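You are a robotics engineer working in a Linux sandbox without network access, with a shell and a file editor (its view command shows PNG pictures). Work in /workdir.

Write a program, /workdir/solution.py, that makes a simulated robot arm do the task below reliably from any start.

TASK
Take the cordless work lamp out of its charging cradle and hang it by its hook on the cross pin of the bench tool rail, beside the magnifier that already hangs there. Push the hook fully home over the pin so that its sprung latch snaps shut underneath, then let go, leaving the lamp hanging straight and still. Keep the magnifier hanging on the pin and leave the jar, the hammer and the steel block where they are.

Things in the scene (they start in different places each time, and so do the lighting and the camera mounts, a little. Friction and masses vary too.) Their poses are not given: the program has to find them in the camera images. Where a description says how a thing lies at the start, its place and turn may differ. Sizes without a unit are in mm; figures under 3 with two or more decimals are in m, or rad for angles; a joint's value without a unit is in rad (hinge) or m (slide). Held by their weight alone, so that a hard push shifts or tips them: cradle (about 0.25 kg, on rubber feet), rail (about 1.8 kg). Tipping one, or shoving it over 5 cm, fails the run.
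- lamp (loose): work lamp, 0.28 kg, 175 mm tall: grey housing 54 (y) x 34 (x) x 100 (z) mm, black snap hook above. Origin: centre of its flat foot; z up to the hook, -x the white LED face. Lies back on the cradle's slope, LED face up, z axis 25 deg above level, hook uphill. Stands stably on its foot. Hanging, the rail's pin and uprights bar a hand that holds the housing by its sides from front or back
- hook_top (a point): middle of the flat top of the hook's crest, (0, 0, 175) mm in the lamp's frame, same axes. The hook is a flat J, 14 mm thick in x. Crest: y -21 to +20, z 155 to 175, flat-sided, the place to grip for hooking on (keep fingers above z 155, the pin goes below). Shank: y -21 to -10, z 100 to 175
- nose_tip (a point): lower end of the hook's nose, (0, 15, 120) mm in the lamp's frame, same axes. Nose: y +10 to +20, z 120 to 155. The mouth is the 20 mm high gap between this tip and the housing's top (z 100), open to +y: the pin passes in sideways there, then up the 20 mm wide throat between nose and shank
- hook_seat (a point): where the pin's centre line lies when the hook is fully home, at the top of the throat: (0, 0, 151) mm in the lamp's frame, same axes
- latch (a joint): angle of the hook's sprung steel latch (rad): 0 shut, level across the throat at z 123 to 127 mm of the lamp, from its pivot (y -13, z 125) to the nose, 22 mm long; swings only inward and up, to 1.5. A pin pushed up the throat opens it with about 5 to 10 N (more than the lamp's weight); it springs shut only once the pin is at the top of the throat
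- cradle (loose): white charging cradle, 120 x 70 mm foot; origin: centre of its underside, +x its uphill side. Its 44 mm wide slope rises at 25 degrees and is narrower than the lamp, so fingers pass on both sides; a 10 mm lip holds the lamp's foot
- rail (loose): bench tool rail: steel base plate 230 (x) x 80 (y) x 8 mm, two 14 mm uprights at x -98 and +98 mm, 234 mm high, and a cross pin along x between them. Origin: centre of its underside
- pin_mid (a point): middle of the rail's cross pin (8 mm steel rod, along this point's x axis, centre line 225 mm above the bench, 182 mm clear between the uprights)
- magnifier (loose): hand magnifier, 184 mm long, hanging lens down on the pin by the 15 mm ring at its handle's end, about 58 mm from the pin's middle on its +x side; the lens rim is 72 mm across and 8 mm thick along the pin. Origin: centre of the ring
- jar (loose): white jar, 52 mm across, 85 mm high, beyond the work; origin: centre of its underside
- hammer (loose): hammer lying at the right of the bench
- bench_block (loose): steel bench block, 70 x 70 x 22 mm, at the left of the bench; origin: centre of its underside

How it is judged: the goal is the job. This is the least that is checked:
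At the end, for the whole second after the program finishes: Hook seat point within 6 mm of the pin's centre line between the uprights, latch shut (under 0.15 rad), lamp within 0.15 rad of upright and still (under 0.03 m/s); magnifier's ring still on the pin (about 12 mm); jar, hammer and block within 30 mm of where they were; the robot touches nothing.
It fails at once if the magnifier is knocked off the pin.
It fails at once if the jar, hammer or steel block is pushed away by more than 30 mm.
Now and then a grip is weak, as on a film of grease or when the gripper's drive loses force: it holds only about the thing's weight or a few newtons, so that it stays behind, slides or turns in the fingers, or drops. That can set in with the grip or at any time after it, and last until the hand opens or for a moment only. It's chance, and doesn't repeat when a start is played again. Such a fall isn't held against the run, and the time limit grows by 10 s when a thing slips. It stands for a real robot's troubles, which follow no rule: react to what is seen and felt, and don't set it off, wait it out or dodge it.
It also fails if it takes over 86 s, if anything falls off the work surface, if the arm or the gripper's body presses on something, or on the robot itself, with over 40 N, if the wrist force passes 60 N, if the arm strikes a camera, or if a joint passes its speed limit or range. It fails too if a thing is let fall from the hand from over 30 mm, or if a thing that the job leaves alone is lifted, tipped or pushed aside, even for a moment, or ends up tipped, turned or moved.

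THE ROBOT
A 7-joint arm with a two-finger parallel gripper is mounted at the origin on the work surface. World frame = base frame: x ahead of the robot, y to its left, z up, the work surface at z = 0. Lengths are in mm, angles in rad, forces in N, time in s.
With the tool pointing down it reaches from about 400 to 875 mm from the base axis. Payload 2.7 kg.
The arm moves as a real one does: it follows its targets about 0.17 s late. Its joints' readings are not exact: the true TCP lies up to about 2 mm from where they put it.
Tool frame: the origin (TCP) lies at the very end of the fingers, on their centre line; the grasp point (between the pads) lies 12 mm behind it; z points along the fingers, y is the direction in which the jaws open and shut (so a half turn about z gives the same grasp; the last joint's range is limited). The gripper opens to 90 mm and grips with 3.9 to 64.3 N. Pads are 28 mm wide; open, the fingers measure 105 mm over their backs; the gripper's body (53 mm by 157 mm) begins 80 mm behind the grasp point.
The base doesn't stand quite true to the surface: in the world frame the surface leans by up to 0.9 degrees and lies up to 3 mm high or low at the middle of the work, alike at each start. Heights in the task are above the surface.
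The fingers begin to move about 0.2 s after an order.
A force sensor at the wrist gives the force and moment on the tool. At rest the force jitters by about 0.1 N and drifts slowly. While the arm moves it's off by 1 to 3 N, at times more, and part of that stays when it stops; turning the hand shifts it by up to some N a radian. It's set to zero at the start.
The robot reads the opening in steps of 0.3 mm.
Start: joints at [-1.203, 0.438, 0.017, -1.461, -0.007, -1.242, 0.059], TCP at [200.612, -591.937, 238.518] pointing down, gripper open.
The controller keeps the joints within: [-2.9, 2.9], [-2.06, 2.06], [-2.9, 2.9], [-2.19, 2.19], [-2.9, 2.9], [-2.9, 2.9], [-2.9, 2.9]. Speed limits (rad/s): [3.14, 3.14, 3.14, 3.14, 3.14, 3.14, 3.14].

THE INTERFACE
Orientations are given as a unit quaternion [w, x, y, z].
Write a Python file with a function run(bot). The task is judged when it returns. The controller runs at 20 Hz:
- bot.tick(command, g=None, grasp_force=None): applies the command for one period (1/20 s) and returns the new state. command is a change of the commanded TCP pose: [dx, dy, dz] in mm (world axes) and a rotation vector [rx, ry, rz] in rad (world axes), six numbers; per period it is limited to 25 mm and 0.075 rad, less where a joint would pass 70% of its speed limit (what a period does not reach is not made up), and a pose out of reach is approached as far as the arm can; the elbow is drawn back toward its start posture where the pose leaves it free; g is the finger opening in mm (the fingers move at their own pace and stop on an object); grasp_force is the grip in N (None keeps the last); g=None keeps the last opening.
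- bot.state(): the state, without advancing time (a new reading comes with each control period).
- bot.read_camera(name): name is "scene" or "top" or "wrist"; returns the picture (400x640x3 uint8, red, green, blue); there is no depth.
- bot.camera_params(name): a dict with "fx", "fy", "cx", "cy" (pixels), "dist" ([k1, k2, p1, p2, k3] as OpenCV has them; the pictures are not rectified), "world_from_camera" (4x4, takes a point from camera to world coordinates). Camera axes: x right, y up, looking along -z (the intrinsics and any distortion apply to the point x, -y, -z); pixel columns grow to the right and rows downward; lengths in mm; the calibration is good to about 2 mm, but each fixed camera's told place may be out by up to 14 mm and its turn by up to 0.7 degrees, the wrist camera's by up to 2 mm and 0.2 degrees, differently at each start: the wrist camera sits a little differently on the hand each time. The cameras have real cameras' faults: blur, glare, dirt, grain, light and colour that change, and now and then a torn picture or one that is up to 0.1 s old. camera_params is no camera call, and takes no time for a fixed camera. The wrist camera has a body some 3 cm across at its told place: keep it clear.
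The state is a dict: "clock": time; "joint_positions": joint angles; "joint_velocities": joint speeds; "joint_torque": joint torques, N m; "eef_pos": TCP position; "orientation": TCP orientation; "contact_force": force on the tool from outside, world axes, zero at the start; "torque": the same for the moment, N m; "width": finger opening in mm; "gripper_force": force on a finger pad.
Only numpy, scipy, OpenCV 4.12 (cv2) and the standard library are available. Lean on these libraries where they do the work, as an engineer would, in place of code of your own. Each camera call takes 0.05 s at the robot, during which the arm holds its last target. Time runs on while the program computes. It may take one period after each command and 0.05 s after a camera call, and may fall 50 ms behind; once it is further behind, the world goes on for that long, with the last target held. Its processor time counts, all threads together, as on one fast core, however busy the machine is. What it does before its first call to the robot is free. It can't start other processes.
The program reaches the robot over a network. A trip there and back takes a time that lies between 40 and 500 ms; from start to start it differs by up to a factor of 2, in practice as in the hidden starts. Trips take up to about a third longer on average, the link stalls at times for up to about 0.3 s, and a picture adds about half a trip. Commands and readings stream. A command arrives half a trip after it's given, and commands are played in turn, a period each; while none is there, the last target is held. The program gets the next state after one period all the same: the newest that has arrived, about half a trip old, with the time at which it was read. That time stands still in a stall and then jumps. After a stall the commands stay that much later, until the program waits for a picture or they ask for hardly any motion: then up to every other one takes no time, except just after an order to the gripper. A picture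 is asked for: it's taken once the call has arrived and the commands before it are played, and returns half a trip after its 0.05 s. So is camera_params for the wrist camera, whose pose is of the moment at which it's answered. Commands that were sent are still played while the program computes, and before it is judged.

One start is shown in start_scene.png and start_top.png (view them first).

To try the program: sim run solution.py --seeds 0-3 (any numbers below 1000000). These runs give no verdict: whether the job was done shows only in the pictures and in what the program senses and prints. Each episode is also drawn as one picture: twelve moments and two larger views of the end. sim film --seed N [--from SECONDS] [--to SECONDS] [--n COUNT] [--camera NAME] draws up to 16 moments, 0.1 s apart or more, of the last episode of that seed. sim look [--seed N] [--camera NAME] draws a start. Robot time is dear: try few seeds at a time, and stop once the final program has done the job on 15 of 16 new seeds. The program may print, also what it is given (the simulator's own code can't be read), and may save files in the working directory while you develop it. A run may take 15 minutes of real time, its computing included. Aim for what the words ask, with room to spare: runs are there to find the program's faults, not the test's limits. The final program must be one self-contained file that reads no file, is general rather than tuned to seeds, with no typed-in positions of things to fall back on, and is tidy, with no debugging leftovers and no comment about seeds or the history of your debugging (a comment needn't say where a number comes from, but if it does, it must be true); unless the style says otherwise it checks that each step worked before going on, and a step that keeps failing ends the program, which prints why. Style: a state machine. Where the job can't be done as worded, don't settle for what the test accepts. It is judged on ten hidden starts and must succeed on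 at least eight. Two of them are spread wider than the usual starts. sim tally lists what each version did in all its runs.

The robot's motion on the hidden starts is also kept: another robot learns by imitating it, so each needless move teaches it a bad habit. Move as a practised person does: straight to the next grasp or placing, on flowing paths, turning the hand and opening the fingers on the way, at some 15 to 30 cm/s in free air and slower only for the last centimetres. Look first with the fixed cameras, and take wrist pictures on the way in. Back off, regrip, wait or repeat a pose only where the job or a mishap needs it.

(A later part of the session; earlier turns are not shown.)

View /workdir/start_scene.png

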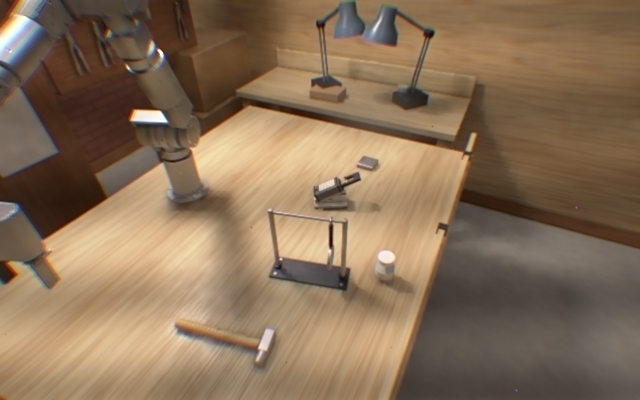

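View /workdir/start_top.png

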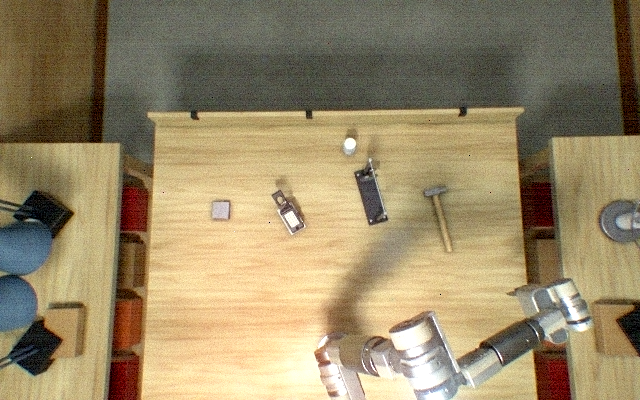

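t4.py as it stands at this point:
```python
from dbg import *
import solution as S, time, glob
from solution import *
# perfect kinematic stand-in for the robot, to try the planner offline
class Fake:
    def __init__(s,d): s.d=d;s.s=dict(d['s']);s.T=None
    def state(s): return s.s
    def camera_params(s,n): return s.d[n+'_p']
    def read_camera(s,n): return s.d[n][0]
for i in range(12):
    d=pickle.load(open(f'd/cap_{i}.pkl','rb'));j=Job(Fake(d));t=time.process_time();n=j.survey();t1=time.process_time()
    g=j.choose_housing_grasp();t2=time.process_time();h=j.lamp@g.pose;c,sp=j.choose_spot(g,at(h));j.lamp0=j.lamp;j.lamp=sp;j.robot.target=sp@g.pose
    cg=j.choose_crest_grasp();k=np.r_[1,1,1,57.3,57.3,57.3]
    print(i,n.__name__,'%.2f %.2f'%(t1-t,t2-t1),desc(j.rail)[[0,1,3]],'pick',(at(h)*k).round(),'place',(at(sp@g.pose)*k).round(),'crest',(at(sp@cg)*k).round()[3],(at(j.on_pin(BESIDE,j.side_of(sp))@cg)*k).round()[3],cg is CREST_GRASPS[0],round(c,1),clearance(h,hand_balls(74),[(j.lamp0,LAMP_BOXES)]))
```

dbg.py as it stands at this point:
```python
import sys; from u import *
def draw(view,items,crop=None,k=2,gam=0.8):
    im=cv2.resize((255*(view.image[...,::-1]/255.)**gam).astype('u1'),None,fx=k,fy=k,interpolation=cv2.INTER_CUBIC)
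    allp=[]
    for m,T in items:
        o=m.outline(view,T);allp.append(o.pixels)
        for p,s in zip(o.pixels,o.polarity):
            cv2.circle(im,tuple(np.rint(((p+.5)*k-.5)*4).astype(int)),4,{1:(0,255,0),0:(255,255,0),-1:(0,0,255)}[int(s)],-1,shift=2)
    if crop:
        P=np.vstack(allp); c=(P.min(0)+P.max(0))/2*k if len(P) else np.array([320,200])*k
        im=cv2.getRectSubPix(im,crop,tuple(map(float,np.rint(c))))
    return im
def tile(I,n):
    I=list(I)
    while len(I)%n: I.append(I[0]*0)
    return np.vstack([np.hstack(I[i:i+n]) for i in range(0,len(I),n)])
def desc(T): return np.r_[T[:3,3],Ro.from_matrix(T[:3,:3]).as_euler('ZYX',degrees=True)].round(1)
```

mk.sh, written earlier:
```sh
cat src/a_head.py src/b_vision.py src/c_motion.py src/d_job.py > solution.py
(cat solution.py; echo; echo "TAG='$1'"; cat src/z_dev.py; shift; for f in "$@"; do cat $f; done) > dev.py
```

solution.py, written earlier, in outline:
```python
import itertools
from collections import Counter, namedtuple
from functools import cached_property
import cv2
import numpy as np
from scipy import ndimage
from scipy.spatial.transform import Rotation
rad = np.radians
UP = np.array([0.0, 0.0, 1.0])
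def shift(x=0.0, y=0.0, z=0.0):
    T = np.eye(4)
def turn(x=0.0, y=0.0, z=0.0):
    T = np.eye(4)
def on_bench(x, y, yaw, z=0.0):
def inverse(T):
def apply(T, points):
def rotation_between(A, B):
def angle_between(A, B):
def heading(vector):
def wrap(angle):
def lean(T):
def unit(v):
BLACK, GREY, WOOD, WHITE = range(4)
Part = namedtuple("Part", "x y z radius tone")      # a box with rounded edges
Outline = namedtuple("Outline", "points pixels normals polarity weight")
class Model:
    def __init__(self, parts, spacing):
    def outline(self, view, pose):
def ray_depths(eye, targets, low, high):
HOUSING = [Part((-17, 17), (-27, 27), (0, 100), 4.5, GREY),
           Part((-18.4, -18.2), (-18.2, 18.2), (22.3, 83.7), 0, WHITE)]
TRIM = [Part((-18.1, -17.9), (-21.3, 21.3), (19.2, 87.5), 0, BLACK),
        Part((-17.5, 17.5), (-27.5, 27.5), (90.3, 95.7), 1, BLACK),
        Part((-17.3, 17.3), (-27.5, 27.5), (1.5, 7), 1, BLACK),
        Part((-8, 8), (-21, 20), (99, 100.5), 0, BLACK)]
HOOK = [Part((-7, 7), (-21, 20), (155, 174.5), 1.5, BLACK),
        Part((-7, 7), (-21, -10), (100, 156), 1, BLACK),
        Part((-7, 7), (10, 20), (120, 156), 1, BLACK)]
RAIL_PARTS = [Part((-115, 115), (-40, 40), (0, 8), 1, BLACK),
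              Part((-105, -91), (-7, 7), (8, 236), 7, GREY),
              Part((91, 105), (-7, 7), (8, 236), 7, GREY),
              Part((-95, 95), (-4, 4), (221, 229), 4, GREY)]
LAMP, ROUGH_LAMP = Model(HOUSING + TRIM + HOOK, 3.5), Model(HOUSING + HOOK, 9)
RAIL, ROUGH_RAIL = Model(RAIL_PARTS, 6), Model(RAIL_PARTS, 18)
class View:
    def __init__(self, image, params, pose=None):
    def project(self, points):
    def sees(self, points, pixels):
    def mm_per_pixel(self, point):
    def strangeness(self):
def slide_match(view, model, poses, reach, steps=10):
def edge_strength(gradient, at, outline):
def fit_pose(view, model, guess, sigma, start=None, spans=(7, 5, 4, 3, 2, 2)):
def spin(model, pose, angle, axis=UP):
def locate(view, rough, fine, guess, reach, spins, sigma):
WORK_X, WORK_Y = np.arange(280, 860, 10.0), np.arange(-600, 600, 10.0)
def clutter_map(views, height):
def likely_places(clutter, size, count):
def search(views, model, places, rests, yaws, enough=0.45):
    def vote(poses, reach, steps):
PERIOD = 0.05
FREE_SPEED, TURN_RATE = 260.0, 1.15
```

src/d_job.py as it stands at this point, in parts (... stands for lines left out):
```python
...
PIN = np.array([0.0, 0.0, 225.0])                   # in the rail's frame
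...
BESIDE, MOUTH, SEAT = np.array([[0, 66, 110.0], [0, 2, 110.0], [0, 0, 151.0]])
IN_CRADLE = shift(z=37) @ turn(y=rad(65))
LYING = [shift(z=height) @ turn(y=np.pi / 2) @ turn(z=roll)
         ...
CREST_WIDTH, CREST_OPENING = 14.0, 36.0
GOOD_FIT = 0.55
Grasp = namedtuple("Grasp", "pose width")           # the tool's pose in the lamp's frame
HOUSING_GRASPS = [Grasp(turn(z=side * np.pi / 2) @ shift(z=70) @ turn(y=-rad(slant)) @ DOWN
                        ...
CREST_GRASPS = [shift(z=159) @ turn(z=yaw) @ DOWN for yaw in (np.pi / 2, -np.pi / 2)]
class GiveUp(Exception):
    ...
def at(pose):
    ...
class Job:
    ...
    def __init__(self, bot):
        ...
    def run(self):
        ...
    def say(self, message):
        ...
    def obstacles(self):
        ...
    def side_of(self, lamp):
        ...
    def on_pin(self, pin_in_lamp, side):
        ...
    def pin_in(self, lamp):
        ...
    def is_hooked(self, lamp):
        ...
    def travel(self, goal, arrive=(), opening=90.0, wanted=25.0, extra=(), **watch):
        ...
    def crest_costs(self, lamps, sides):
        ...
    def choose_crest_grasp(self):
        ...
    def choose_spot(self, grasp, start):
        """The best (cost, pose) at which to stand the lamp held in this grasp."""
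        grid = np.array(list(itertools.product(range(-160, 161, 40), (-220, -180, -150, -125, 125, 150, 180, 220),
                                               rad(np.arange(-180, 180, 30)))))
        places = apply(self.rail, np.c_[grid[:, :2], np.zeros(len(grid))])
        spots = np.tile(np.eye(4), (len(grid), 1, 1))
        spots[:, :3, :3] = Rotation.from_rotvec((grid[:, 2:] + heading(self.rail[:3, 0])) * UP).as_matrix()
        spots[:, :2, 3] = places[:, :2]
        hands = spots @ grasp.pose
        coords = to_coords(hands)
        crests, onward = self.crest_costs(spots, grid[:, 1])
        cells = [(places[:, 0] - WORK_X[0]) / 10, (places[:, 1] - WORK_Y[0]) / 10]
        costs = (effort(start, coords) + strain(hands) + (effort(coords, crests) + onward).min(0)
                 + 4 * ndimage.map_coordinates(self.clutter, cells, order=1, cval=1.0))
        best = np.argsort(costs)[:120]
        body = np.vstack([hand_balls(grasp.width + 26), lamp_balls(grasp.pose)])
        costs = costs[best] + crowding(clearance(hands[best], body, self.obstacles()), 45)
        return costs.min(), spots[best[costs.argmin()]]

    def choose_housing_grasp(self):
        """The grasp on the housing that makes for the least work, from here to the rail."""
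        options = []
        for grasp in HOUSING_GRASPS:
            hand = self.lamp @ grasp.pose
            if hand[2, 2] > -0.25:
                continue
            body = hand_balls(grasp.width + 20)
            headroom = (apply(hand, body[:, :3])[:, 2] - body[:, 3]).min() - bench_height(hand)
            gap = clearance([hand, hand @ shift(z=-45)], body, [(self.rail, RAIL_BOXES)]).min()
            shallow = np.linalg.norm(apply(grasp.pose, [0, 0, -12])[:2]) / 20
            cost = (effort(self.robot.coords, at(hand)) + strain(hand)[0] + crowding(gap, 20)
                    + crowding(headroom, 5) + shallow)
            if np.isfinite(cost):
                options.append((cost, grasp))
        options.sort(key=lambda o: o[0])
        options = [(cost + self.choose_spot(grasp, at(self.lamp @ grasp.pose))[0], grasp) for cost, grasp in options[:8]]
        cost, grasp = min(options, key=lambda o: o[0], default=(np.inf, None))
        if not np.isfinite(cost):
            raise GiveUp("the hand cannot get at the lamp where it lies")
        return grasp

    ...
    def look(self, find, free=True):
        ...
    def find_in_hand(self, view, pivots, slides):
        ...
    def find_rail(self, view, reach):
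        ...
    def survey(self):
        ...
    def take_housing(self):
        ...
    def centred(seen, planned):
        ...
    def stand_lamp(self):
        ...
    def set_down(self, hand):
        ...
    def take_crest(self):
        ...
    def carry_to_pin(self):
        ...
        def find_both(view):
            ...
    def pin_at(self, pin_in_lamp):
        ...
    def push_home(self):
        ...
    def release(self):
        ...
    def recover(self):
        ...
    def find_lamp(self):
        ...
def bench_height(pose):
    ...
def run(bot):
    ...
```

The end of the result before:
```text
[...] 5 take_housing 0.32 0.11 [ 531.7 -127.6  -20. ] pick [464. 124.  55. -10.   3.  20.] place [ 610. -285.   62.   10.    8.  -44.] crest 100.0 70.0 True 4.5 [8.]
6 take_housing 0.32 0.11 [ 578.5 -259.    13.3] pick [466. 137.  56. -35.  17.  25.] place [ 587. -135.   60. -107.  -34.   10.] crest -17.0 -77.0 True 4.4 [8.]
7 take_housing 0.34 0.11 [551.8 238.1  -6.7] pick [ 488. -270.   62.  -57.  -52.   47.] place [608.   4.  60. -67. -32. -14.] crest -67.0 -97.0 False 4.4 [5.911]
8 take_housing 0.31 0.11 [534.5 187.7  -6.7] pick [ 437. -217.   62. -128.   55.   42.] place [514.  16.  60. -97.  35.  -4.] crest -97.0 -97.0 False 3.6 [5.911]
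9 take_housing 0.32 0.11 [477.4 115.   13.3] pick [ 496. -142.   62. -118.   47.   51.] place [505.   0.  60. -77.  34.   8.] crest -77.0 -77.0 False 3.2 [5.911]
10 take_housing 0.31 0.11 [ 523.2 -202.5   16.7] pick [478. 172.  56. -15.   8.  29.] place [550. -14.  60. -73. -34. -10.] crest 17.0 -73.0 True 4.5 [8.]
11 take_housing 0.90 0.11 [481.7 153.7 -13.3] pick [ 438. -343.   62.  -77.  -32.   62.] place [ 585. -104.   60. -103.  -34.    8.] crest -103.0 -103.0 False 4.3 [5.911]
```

```bash
cd /workdir; python3 - <<'E'
s=open('src/d_job.py').read()
s=s.replace("if hand[2, 2] > -0.25:","if hand[2, 2] > -0.25 or (abs(hand[2, 1]) > 0.6):")
s=s.replace("""            gap = clearance([hand, hand @ shift(z=-45)], body, [(self.rail, RAIL_BOXES)]).min()
""","""            to_rail, to_cradle = (clearance([hand, hand @ shift(z=-45)], body, [thing]).min()
                                  for thing in self.obstacles())
""")
s=s.replace("""crowding(gap, 20)
                    + crowding(headroom, 5) + shallow)""","""crowding(to_rail, 20)
                    + min(crowding(to_cradle, 8), 6) + crowding(headroom, 5) + shallow)""")
s=s.replace("""                 + 4 * ndimage""","""                 + 4 * (grid[:, 1] * self.side_of(self.lamp) < 0) + 4 * ndimage""")
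open('src/d_job.py','w').write(s)
E
sh mk.sh r1; python3 t4.py; sim run dev.py --seeds 0-1
```

```text
0 take_housing 0.38 0.10 [518.6 280.2  10. ] pick [ 539. -154.   55.   10.   -3.   20.] place [642.  83.  62.  40.  29. -34.] crest 130.0 100.0 True 4.4 [8.]
1 take_housing 0.40 0.12 [ 428.4 -223.8  -13.3] pick [414. 235.  56.  30. -15.  26.] place [520. -26.  60. -73. -34. -10.] crest 17.0 -103.0 True 5.5 [8.]
2 take_housing 0.32 0.10 [556.8 340.8 -16.7] pick [ 552. -259.   56.  -15.    8.   29.] place [575. 102.  60. -47. -25. -24.] crest 43.0 73.0 True 4.2 [8.]
3 take_housing 0.32 0.10 [475.4 317.7 -13.3] pick [ 583. -112.   56.   -5.    3.   30.] place [556. 110.  60. -43. -24. -25.] crest 47.0 77.0 True 3.9 [8.]
4 take_housing 0.71 0.10 [549.7 -75.3  -3.3] pick [432. 251.  56.  35. -17.  25.] place [523. 101.  60. -63. -31. -16.] crest 27.0 -93.0 True 5.2 [8.]
5 take_housing 0.31 0.10 [ 531.7 -127.6  -20. ] pick [462. 124.  56. -10.   5.  30.] place [584.   7.  60. -80. -34.  -6.] crest 10.0 -110.0 True 4.9 [8.]
6 take_housing 0.31 0.10 [ 578.5 -259.    13.3] pick [466. 137.  56. -35.  17.  25.] place [ 587. -135.   60. -107.  -34.   10.] crest -17.0 -77.0 True 4.4 [8.]
7 take_housing 0.31 0.10 [551.8 238.1  -6.7] pick [ 490. -263.   56.   10.   -5.   30.] place [616.  46.  60. -37. -21. -28.] crest 53.0 83.0 True 4.4 [8.]
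8 take_housing 0.31 0.10 [534.5 187.7  -6.7] pick [ 438. -225.   56.  -15.    8.   29.] place [599.  -4.  60. -37. -21. -28.] crest 53.0 83.0 True 4.5 [8.]
9 take_housing 0.31 0.10 [477.4 115.   13.3] pick [ 499. -149.   56.   -5.    3.   30.] place [595.  -8.  60.  43.  24. -25.] crest 133.0 103.0 True 3.9 [8.]
10 take_housing 0.31 0.10 [ 523.2 -202.5   16.7] pick [478. 172.  56. -15.   8.  29.] place [550. -14.  60. -73. -34. -10.] crest 17.0 -73.0 True 4.5 [8.]
11 take_housing 0.91 0.10 [481.7 153.7 -13.3] pick [ 442. -337.   56.  -10.    5.   30.] place [601. -63.  60. -43. -24. -25.] crest 47.0 77.0 True 4.7 [8.]
seed 0: ran (9.8 s, 0.7 s of it while the program computed)
  peaks (forces smoothed over 0.04 s; joint_speed as a share of its limit): {'wrist_N': 7.21, 'joint_speed': 0.67}
  printed:
      0.0 s  survey
      0.5 s  take_housing
      5.6 s  stand_lamp
      8.3 s  the lamp is not where it should be in the hand
      8.3 s  recover
      8.3 s  giving up: todo
    saved r1_96306
seed 1: ran (24.03 s, 0.83 s of it while the program computed)
  peaks (forces smoothed over 0.04 s; joint_speed as a share of its limit): {'wrist_N': 21.0, 'joint_speed': 0.5}
  printed:
      0.0 s  survey
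      0.4 s  take_housing
      7.0 s  stand_lamp
     11.1 s  take_crest
     14.8 s  carry_to_pin
     17.6 s  push_home
     20.6 s  pushed with 16 N
     21.1 s  pin at [  0.   -0.4 151.2]
     21.1 s  release
     22.7 s  hanging: pin at [  0.   -0.4 151.3], lean 0.016 rad
    saved r1_95074
seed 0 drawn, picture: /workdir/pics/film_15_0.png
seed 1 drawn, picture: /workdir/pics/film_15_1.png
2 run
```

```bash
cd /workdir; cat > show.py <<'E'
from dbg import *
import solution as S
def mkview(d):
    v=S.View(d['image'],d['params'],d['pose']);v.blockers=d['blockers'];v.last_row=d['last_row'];return v
def load(t): return pickle.load(open(f'd/{t}.pkl','rb'))
if __name__=='__main__':
  I=[]
  for t in sys.argv[1:]:
    R=load(t)
    for d in R['views'][2:]:
        v=mkview(d);items=[]
        for k,m in(('lamp',S.LAMP),('rail',S.RAIL)):
            F=[f for f in d['fits'] if f[0]==k]
            if F:
                f=max(F,key=lambda f:f[1]);items.append((m,f[2]));ref=d[k] if k=='rail' or d['name'] in('take_housing','take_crest','release') or d['grasp'] is None else d['hand']@np.linalg.inv(d['grasp'])
                print(t,d['name'],k,np.round([f[1] for f in F],2),desc(f[2]),'vs expected',desc(np.linalg.inv(ref)@f[2]))
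        im=draw(v,items,None,2)[:700,240:1040];cv2.putText(im,'%s %.1f'%(d['name'],d['t']),(5,20),0,.7,(255,0,0),2);I.append(cv2.resize(im,None,fx=.66,fy=.66,interpolation=cv2.INTER_AREA))
  cv2.imwrite('a.png',tile(I,3))
E
python3 show.py r1_96306 r1_95074; cat > lg.py <<'E'
from show import *
R=load(sys.argv[1]);a,b=map(float,sys.argv[2:4]);st=int(sys.argv[4]) if len(sys.argv)>4 else 1
for s,c,g,T,n in R['log'][::st]:
    if a<=s['clock']<=b: print('%.2f %-12s'%(s['clock'],n),s['eef_pos'].round(1),T[:3,3].round(1),s['contact_force'].round(1),g,round(s['width'],1),round(s['gripper_force'],1))
E
python3 lg.py r1_95074 17.4 22 ; python3 lg.py r1_95074 9.5 11.3;python3 lg.py r1_95074 5.8 7.3 2
```

View /workdir/a.png

View /workdir/pics/film_15_1.png

```text
r1_96306 take_housing lamp [0.89 0.89] [ 481.8 -166.3   37.    10.1   64.6    0.8] vs expected [ 0.4 -2.3  0.7  0.1 -0.4  0.7]
r1_96306 stand_lamp lamp [0.46 0.48 0.54 0.44] [637.8  75.3  10.6  40.2   0.1   0.4] vs expected [  0.1   0.8 -15.3   0.4  -0.2   0.3]
r1_96306 stand_lamp lamp [0.47 0.43 0.58 0.38] [634.9  77.8   7.5  40.3   0.    0.7] vs expected [  0.1   0.7 -15.1   0.4  -0.2   0.2]
r1_95074 take_housing lamp [0.88 0.89] [389.8 206.   39.3  37.8  64.4   0.1] vs expected [ -3.3 -13.   -1.6   1.2  -0.6  -2.5]
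r1_95074 stand_lamp lamp [0.68 0.5  0.56 0.55] [522.4 107.6  24.6 -63.3  -1.5  -0.3] vs expected [ 2.1 -0.2  0.8  0.1 -1.7 -0.8]
r1_95074 take_crest lamp [0.76 0.64] [518.2 108.1   0.3 -63.    0.5   0.1] vs expected [-2.3 -1.2  0.3  0.4  0.5  0.1]
r1_95074 carry_to_pin lamp [0.72 0.73 0.74 0.73] [556.   -9.  114.7 176.6  -0.2   0.2] vs expected [-1.9 -0.6  1.7  0.1 -0.2  0.2]
r1_95074 carry_to_pin rail [0.8 0.8] [558.3 -83.5  -0.6  -3.4  -0.    0.5] vs expected [ 9.  -7.5 -0.6 -0.  -0.   0.5]
r1_95074 push_home lamp [0.59 0.47 0.46 0.56] [560.7 -87.   73.3 176.8   0.2   0.3] vs expected [-0.1  0.2  0.   0.   0.   0.1]
r1_95074 release lamp [0.67] [562.8 -84.6  73.1 177.4   0.7  -0.6] vs expected [-2.  -2.5 -0.2  0.5  0.6 -0.9]
17.40 carry_to_pin [553.   -6.6 273.2] [553.6  -9.9 274.3] [-1.4 -1.  -3.1] 0.0 13.9 55.0
17.77 push_home    [554.5  -9.9 271.9] [554.1  -9.8 272.3] [-1.8 -0.4 -2.7] 0.0 13.9 55.0
17.82 push_home    [554.5 -10.1 271.8] [554.1 -10.3 272.3] [-1.6 -0.3 -2.9] 0.0 13.9 55.0
17.88 push_home    [554.6 -10.3 271.8] [554.3 -12.1 272.3] [-1.4 -0.4 -2.8] 0.0 13.9 55.0
17.93 push_home    [554.6 -10.5 272.2] [554.6 -15.8 272.4] [-1.4 -0.1 -2.6] 0.0 13.9 55.0
17.98 push_home    [554.8 -10.9 272.8] [555.1 -20.8 272.4] [-1.6 -0.1 -2.5] 0.0 13.9 55.0
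18.02 push_home    [555.  -11.9 273.2] [555.5 -26.3 272.5] [-1.3  0.4 -2.7] 0.0 13.9 55.0
18.07 push_home    [555.1 -13.7 273.5] [556.  -31.7 272.6] [-0.9  0.9 -1.9] 0.0 13.9 55.0
18.12 push_home    [555.2 -17.8 273.6] [556.5 -37.2 272.7] [-1.5 -0.1 -2.4] 0.0 13.9 55.0
18.18 push_home    [555.6 -22.5 273.9] [557.  -42.6 272.7] [-1.2 -0.1 -2.2] 0.0 13.9 55.0
18.22 push_home    [556.1 -26.9 274.2] [557.3 -47.6 272.8] [-1.  -0.5 -1.7] 0.0 13.9 55.0
18.27 push_home    [556.6 -33.4 274.7] [557.5 -51.9 272.8] [-0.8  0.1 -2.2] 0.0 13.9 55.0
18.32 push_home    [557.  -38.9 275.2] [557.5 -55.5 272.9] [-0.9 -0.  -2.4] 0.0 13.9 55.0
18.38 push_home    [557.4 -44.1 275.7] [557.3 -58.6 272.9] [-0.8 -1.3 -2.1] 0.0 13.9 55.0
18.43 push_home    [557.7 -48.9 276. ] [557.2 -61.6 272.9] [-1.5 -0.7 -2.2] 0.0 13.9 55.0
18.47 push_home    [557.8 -52.4 276.1] [557.  -64.6 272.9] [-1.4 -1.  -1.7] 0.0 13.9 55.0
18.52 push_home    [557.8 -56.1 276.1] [556.8 -67.6 272.9] [-1.6 -0.4 -1.8] 0.0 13.9 55.0
18.57 push_home    [557.7 -59.3 276. ] [556.6 -70.6 272.9] [-2.3 -1.2 -2.1] 0.0 13.9 55.0
18.62 push_home    [557.6 -62.7 275.8] [556.5 -73.6 272.9] [-1.8 -1.1 -2.9] 0.0 13.9 55.0
18.67 push_home    [557.5 -65.1 275.6] [556.3 -76.6 272.9] [-1.  -1.  -2.6] 0.0 13.9 55.0
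18.73 push_home    [557.3 -68.5 275.5] [556.1 -79.6 272.9] [-1.3 -1.6 -2.3] 0.0 13.9 55.0
18.77 push_home    [557.1 -71.4 275.3] [555.9 -82.2 272.6] [-2.2  0.1 -2.3] 0.0 13.9 55.0
18.82 push_home    [556.9 -73.9 275.2] [555.8 -84.1 271.8] [-1.7 -1.  -2.6] 0.0 13.9 55.0
18.88 push_home    [556.7 -77.3 275. ] [555.8 -85.1 270.3] [-1.7 -0.8 -1.9] 0.0 13.9 55.0
18.93 push_home    [556.5 -80.1 274.8] [555.8 -85.2 268.2] [-1.4 -0.7 -2.3] 0.0 13.9 55.0
18.97 push_home    [556.4 -82.  274.7] [555.8 -85.2 265.9] [-1.6 -0.8 -2.8] 0.0 13.9 55.0
19.02 push_home    [556.3 -84.  274.5] [555.8 -85.2 263.7] [-1.8 -0.9 -2.4] 0.0 13.9 55.0
19.07 push_home    [557.  -84.9 274.3] [555.8 -85.1 261.4] [-2.1 -1.4 -2.6] 0.0 13.9 55.0
19.12 push_home    [558.4 -85.4 273.5] [555.8 -85.1 259.2] [-1.4 -1.7 -2.9] 0.0 13.9 55.0
19.18 push_home    [558.6 -85.5 271.6] [555.8 -85.1 256.9] [-1.9 -1.3 -2.1] 0.0 13.9 55.0
19.22 push_home    [558.2 -85.4 269.7] [555.8 -85.  254.7] [-1.2 -0.9 -2.2] 0.0 13.9 55.0
19.27 push_home    [557.5 -85.3 266.8] [555.8 -85.  252.4] [-0.6 -0.8 -2.4] 0.0 13.9 55.0
19.32 push_home    [557.2 -85.3 264.5] [555.8 -84.9 250.2] [-1.  -1.1 -2.5] 0.0 13.9 55.0
19.37 push_home    [557.2 -85.2 262.2] [555.8 -84.9 248. ] [-1.9 -0.3  3.9] 0.0 13.9 55.0
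19.43 push_home    [557.3 -85.2 259.7] [555.8 -84.9 245.8] [-1.5  0.1  5. ] 0.0 13.9 55.0
19.48 push_home    [557.6 -85.  257.2] [555.8 -85.  243.9] [-1.6  0.7  4.6] 0.0 13.9 55.0
19.52 push_home    [557.7 -84.5 254.5] [555.8 -85.2 242.2] [-1.2  1.2  3.9] 0.0 13.9 55.0
19.57 push_home    [557.6 -84.  252.1] [555.8 -85.4 240.6] [-1.1  2.3  3.2] 0.0 13.9 55.0
19.62 push_home    [557.2 -83.6 249.3] [555.7 -85.7 239.2] [-1.9  3.3  2.9] 0.0 13.9 55.0
19.68 push_home    [556.8 -83.7 246.3] [555.7 -86.  237.7] [-2.4  2.6  2.5] 0.0 13.9 55.0
19.73 push_home    [556.5 -84.  244.2] [555.7 -86.2 236.5] [-1.4  3.7  0.4] 0.0 13.9 55.0
19.77 push_home    [556.2 -84.6 242.1] [555.7 -86.3 235.6] [-0.2  1.2 -2.4] 0.0 13.9 55.0
19.82 push_home    [555.8 -86.2 240.2] [555.7 -86.4 234.8] [-0.5 -1.4 -2.4] 0.0 13.9 55.0
19.87 push_home    [555.4 -87.4 239. ] [555.7 -86.4 234.2] [-1.3 -1.3 -3.1] 0.0 13.9 55.0
19.93 push_home    [555.3 -88.1 237.7] [555.7 -86.5 233.6] [-1.6 -0.9 -3.3] 0.0 13.9 55.0
19.98 push_home    [555.5 -88.1 236.9] [555.7 -86.5 233. ] [-1.8 -0.8 -2.6] 0.0 13.9 55.0
20.02 push_home    [555.7 -88.  236.4] [555.7 -86.6 232.4] [-1.6 -0.6 -2.8] 0.0 13.9 55.0
20.07 push_home    [555.9 -87.8 235.7] [555.7 -86.6 231.8] [-2.1 -0.7 -2.6] 0.0 13.9 55.0
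20.12 push_home    [556.  -87.6 235.1] [555.7 -86.6 231.2] [-1.8 -0.2 -2.4] 0.0 13.9 55.0
20.18 push_home    [556.1 -87.5 234.5] [555.7 -86.7 230.6] [-1.7 -0.2 -2.2] 0.0 13.9 55.0
20.23 push_home    [556.1 -87.4 233.9] [555.7 -86.7 230. ] [-1.4 -0.  -2.2] 0.0 13.9 55.0
20.27 push_home    [556.2 -87.3 233.3] [555.7 -86.8 229.4] [-1.4 -0.1 -2.6] 0.0 13.9 55.0
20.32 push_home    [556.2 -87.3 232.8] [555.7 -86.8 228.9] [-1.6 -0.6 -3. ] 0.0 13.9 55.0
20.37 push_home    [556.2 -87.3 232.2] [555.7 -86.8 228.6] [-1.4 -0.8 -2.6] 0.0 13.9 55.0
20.43 push_home    [556.2 -87.3 231.8] [555.7 -86.8 228.4] [-2.2  0.5  3.8] 0.0 13.9 55.0
20.48 push_home    [556.3 -87.3 231.8] [555.7 -86.8 228.4] [-3.2  0.5  7.2] 0.0 13.9 55.0
20.52 push_home    [556.4 -87.4 231.7] [555.7 -86.8 228.4] [-4.2  0.8 10.2] 0.0 13.9 55.0
20.57 push_home    [556.6 -87.4 231.7] [555.7 -86.8 228.4] [-4.9  0.9 13.2] 0.0 13.9 55.0
20.62 push_home    [556.7 -87.5 231.6] [555.7 -86.8 228.4] [-5.1  0.6 15.2] 0.0 13.9 55.0
20.68 push_home    [556.9 -87.6 231.6] [556.1 -87.1 230. ] [-5.5  1.1 17.8] 0.0 13.9 55.0
20.73 push_home    [557.  -87.6 231.5] [556.6 -87.4 231.7] [-6.2  1.  19.6] 0.0 13.9 55.0
20.77 push_home    [557.1 -87.7 231.5] [556.6 -87.4 231.7] [-6.3  1.5 21.4] 0.0 13.9 55.0
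20.82 push_home    [557.3 -87.7 231.6] [556.6 -87.4 231.7] [-5.3  1.1 16.9] 0.0 13.9 55.0
20.88 push_home    [557.4 -87.8 231.6] [556.6 -87.4 231.7] [-5.2  0.7 14.1] 0.0 13.9 55.0
21.18 release      [558.  -88.1 231.7] [556.6 -87.4 231.7] [-4.1  0.8 11.3] 36.0 13.9 55.0
21.23 release      [558.  -88.1 231.7] [556.6 -87.4 231.7] [-4.4  0.5 11.3] 36.0 13.9 55.0
21.27 release      [558.1 -88.1 231.7] [556.6 -87.4 231.7] [-4.1  0.8 11.5] 36.0 13.9 55.0
21.32 release      [558.1 -88.1 231.7] [556.6 -87.4 231.7] [-4.5  0.3 11.2] 36.0 13.9 55.0
21.38 release      [558.1 -88.1 231.7] [556.6 -87.4 231.7] [-4.2  0.2 10.2] 36.0 13.9 55.0
21.43 release      [558.2 -88.2 231.6] [556.6 -87.4 231.7] [-0.8 -1.   0.6] 36.0 14.7 0.0
21.47 release      [557.9 -88.1 231.2] [556.6 -87.4 231.7] [-1.9 -0.8  0.6] 36.0 17.7 0.0
21.52 release      [557.4 -88.  230.6] [556.6 -87.4 231.7] [-1.6 -0.5  0.3] 36.0 23.8 0.0
21.57 release      [557.2 -88.  230.4] [556.6 -87.4 231.7] [-1.5 -0.6  0.1] 36.0 29.6 0.0
21.62 release      [557.1 -88.  230.5] [556.6 -87.4 232.1] [-1.6 -0.6  0. ] 36.0 33.2 0.0
21.68 release      [557.2 -88.  231.1] [556.6 -87.4 233.1] [-1.5 -0.6  0.1] 36.0 35.2 0.0
21.73 release      [557.3 -88.  231.8] [556.6 -87.4 235. ] [-1.6 -1.3  0.8] 36.0 35.7 0.0
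21.77 release      [557.4 -88.  232.6] [556.6 -87.4 238. ] [-0.9 -0.7 -0. ] 36.0 36.0 0.0
21.82 release      [557.6 -88.1 233.5] [556.6 -87.4 242.3] [-1.3 -0.4  0.7] 36.0 36.0 0.0
21.88 release      [557.3 -88.  234.6] [556.6 -87.4 247.9] [-0.7 -1.2  0.2] 36.0 36.0 0.0
21.93 release      [555.5 -87.8 236. ] [556.6 -87.4 254.7] [-2.2 -1.2 -1.3] 36.0 36.0 0.0
21.97 release      [554.6 -87.7 238.3] [556.6 -87.4 262.4] [-2.3 -0.8 -1.4] 36.0 36.0 0.0
9.54 stand_lamp   [524.8 105.6  84. ] [523.4 100.4  80.9] [-0.5  3.6 -0.6] 0.0 53.7 45.0
9.83 stand_lamp   [524.  102.1  82.4] [524.4 103.   82.7] [-0.7  3.  -0.5] 0.0 53.7 45.0
9.88 stand_lamp   [524.  101.9  82.2] [524.4 103.   82.6] [-0.8  3.1 -0.5] 0.0 53.7 45.0
9.93 stand_lamp   [523.9 101.7  82. ] [524.3 102.9  81.8] [-0.7  3.4 -0.9] 0.0 53.7 45.0
9.98 stand_lamp   [523.9 101.5  81.9] [524.2 102.7  80. ] [-0.9  3.8 -1.1] 0.0 53.7 45.0
10.03 stand_lamp   [524.  100.8  81.9] [523.9 102.4  77.4] [-0.6  3.2 -0.7] 0.0 53.7 45.0
10.08 stand_lamp   [524.2  99.9  81.4] [523.7 102.   74.1] [ 0.3  2.7 -0. ] 0.0 53.7 45.0
10.13 stand_lamp   [524.1  99.6  79.9] [523.4 101.5  70.6] [-0.1  2.8  0.1] 0.0 53.7 45.0
10.18 stand_lamp   [523.9  99.7  78. ] [523.1 101.1  67.3] [-0.3  3.6  0.3] 0.0 53.7 45.0
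10.23 stand_lamp   [523.5  99.6  74.5] [522.9 100.8  64.5] [-0.5  2.9  0.7] 0.0 53.7 45.0
10.28 stand_lamp   [523.2  99.4  71.8] [522.8 100.6  62.4] [-0.2  1.9 -0.3] 0.0 53.7 45.0
10.32 stand_lamp   [522.8  99.   68.6] [522.7 100.5  61.1] [ 0.1  2.  -0.2] 0.0 53.7 45.0
10.38 stand_lamp   [522.5  98.6  65.7] [522.7 100.5  60.2] [-0.1  2.8 -0.7] 0.0 53.7 45.0
10.43 stand_lamp   [522.2  98.2  62.8] [522.7 100.5  59.5] [-0.5  3.   0. ] 0.0 53.7 45.0
10.48 stand_lamp   [522.   98.   60.8] [522.7 100.5  58.8] [ 0.1  2.7 -0.6] 0.0 53.7 45.0
10.53 stand_lamp   [521.8  98.   59.4] [522.7 100.5  58.1] [-0.5  2.7 -1.4] 0.0 53.7 45.0
10.58 stand_lamp   [521.8  98.1  58.2] [522.7 100.5  57.4] [-0.3  3.1 -1.1] 0.0 53.7 45.0
10.63 stand_lamp   [521.8  98.1  57.7] [522.7 100.5  56.7] [-2.8  4.4  8.2] 0.0 53.7 45.0
10.68 stand_lamp   [522.1  97.9  57.6] [522.7 100.5  56. ] [-3.8  3.7 11.1] 0.0 53.7 45.0
10.73 stand_lamp   [522.5  97.7  57.6] [522.3  99.3  56.8] [-4.5  4.5 14.7] 0.0 53.7 45.0
10.78 stand_lamp   [522.8  97.5  57.6] [521.8  98.1  57.7] [-5.   5.8 18. ] 80.0 53.7 45.0
10.83 stand_lamp   [523.   97.4  57.6] [521.8  98.1  57.7] [-4.9  5.3 17.5] 80.0 53.7 45.0
10.88 stand_lamp   [523.2  97.3  57.6] [521.8  98.1  57.7] [-4.4  5.4 16.7] 80.0 53.7 45.0
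10.93 stand_lamp   [523.3  97.2  57.6] [521.8  98.1  57.7] [-3.2  5.9 16.8] 80.0 53.7 45.0
10.98 stand_lamp   [523.5  97.   57.6] [521.8  98.1  57.7] [-3.2  6.1 17.6] 80.0 53.7 45.0
11.03 stand_lamp   [523.5  96.9  57.3] [521.8  98.1  57.7] [1.2 4.2 2.7] 80.0 54.3 0.0
11.08 stand_lamp   [522.4  96.6  56.4] [521.8  98.1  57.7] [-1.5  3.   3.3] 80.0 57.9 0.0
11.12 take_crest   [521.6  96.3  55.8] [521.8  98.1  57.7] [-0.5  3.1  1.8] 80.0 62.0 0.0
11.18 take_crest   [521.1  96.2  55.2] [521.8  98.2  57.8] [-0.7  2.7  2.1] 80.0 67.9 0.0
11.22 take_crest   [520.8  96.1  54.9] [521.6  98.6  58.5] [-0.9  2.8  1.8] 80.0 73.7 0.0
11.28 take_crest   [520.9  96.1  54.8] [521.1  99.5  60.1] [-0.5  2.6  2. ] 80.0 78.1 0.0
5.84 take_housing [449.  261.4 160.5] [451.5 256.3 121.1] [ 0.7  7.8 -0. ] 74.0 74.0 0.0
5.95 take_housing [450.  260.2 139.8] [450.3 253.8 102.8] [-0.9  8.4 -2.1] 74.0 74.0 0.0
6.04 take_housing [450.4 258.9 121.5] [446.7 250.2  87. ] [ 1.3  7.3 -0.8] 74.0 74.0 0.0
6.15 take_housing [449.1 256.5 100.8] [441.9 246.3  74.6] [ 2.1  9.2 -2.8] 74.0 74.0 0.0
6.24 take_housing [445.7 253.3  86. ] [438.1 243.3  65.9] [ 0.9  9.8 -2.3] 74.0 74.0 0.0
6.35 take_housing [442.8 249.   75.5] [436.  241.7  61.2] [ 0.3  8.1 -3.3] 74.0 74.0 0.0
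6.44 take_housing [440.3 245.6  68.5] [435.2 241.1  59.4] [ 1.4  8.6 -2.9] 74.0 74.0 0.0
6.55 take_housing [438.1 242.2  63.3] [435.1 241.   59.2] [ 0.7  9.2 -2.4] 0.0 74.0 0.0
6.65 take_housing [436.9 241.5  61. ] [435.1 241.   59.2] [ 0.8  8.1 -2.6] 0.0 74.0 0.0
6.74 take_housing [436.2 241.5  60.1] [435.1 241.   59.2] [ 0.8  7.9 -2.2] 0.0 74.0 0.0
6.85 take_housing [435.2 241.2  59.3] [435.1 241.   59.2] [ 0.9  8.8 -2.8] 0.0 69.8 0.0
6.94 take_housing [434.4 240.9  58.8] [435.1 241.   59.2] [ 1.   8.8 -2.5] 0.0 60.1 0.0
7.05 take_housing [434.1 240.5  58.6] [435.1 241.   59.2] [4.4 9.6 1.5] 0.0 53.7 45.0
7.14 stand_lamp   [434.1 240.5  58.6] [435.1 241.   59.3] [ 3.4  8.8 -0.2] 0.0 53.7 45.0
7.25 stand_lamp   [434.1 240.5  58.6] [435.1 241.   61.5] [1.3 7.3 0.5] 0.0 53.7 45.0
```

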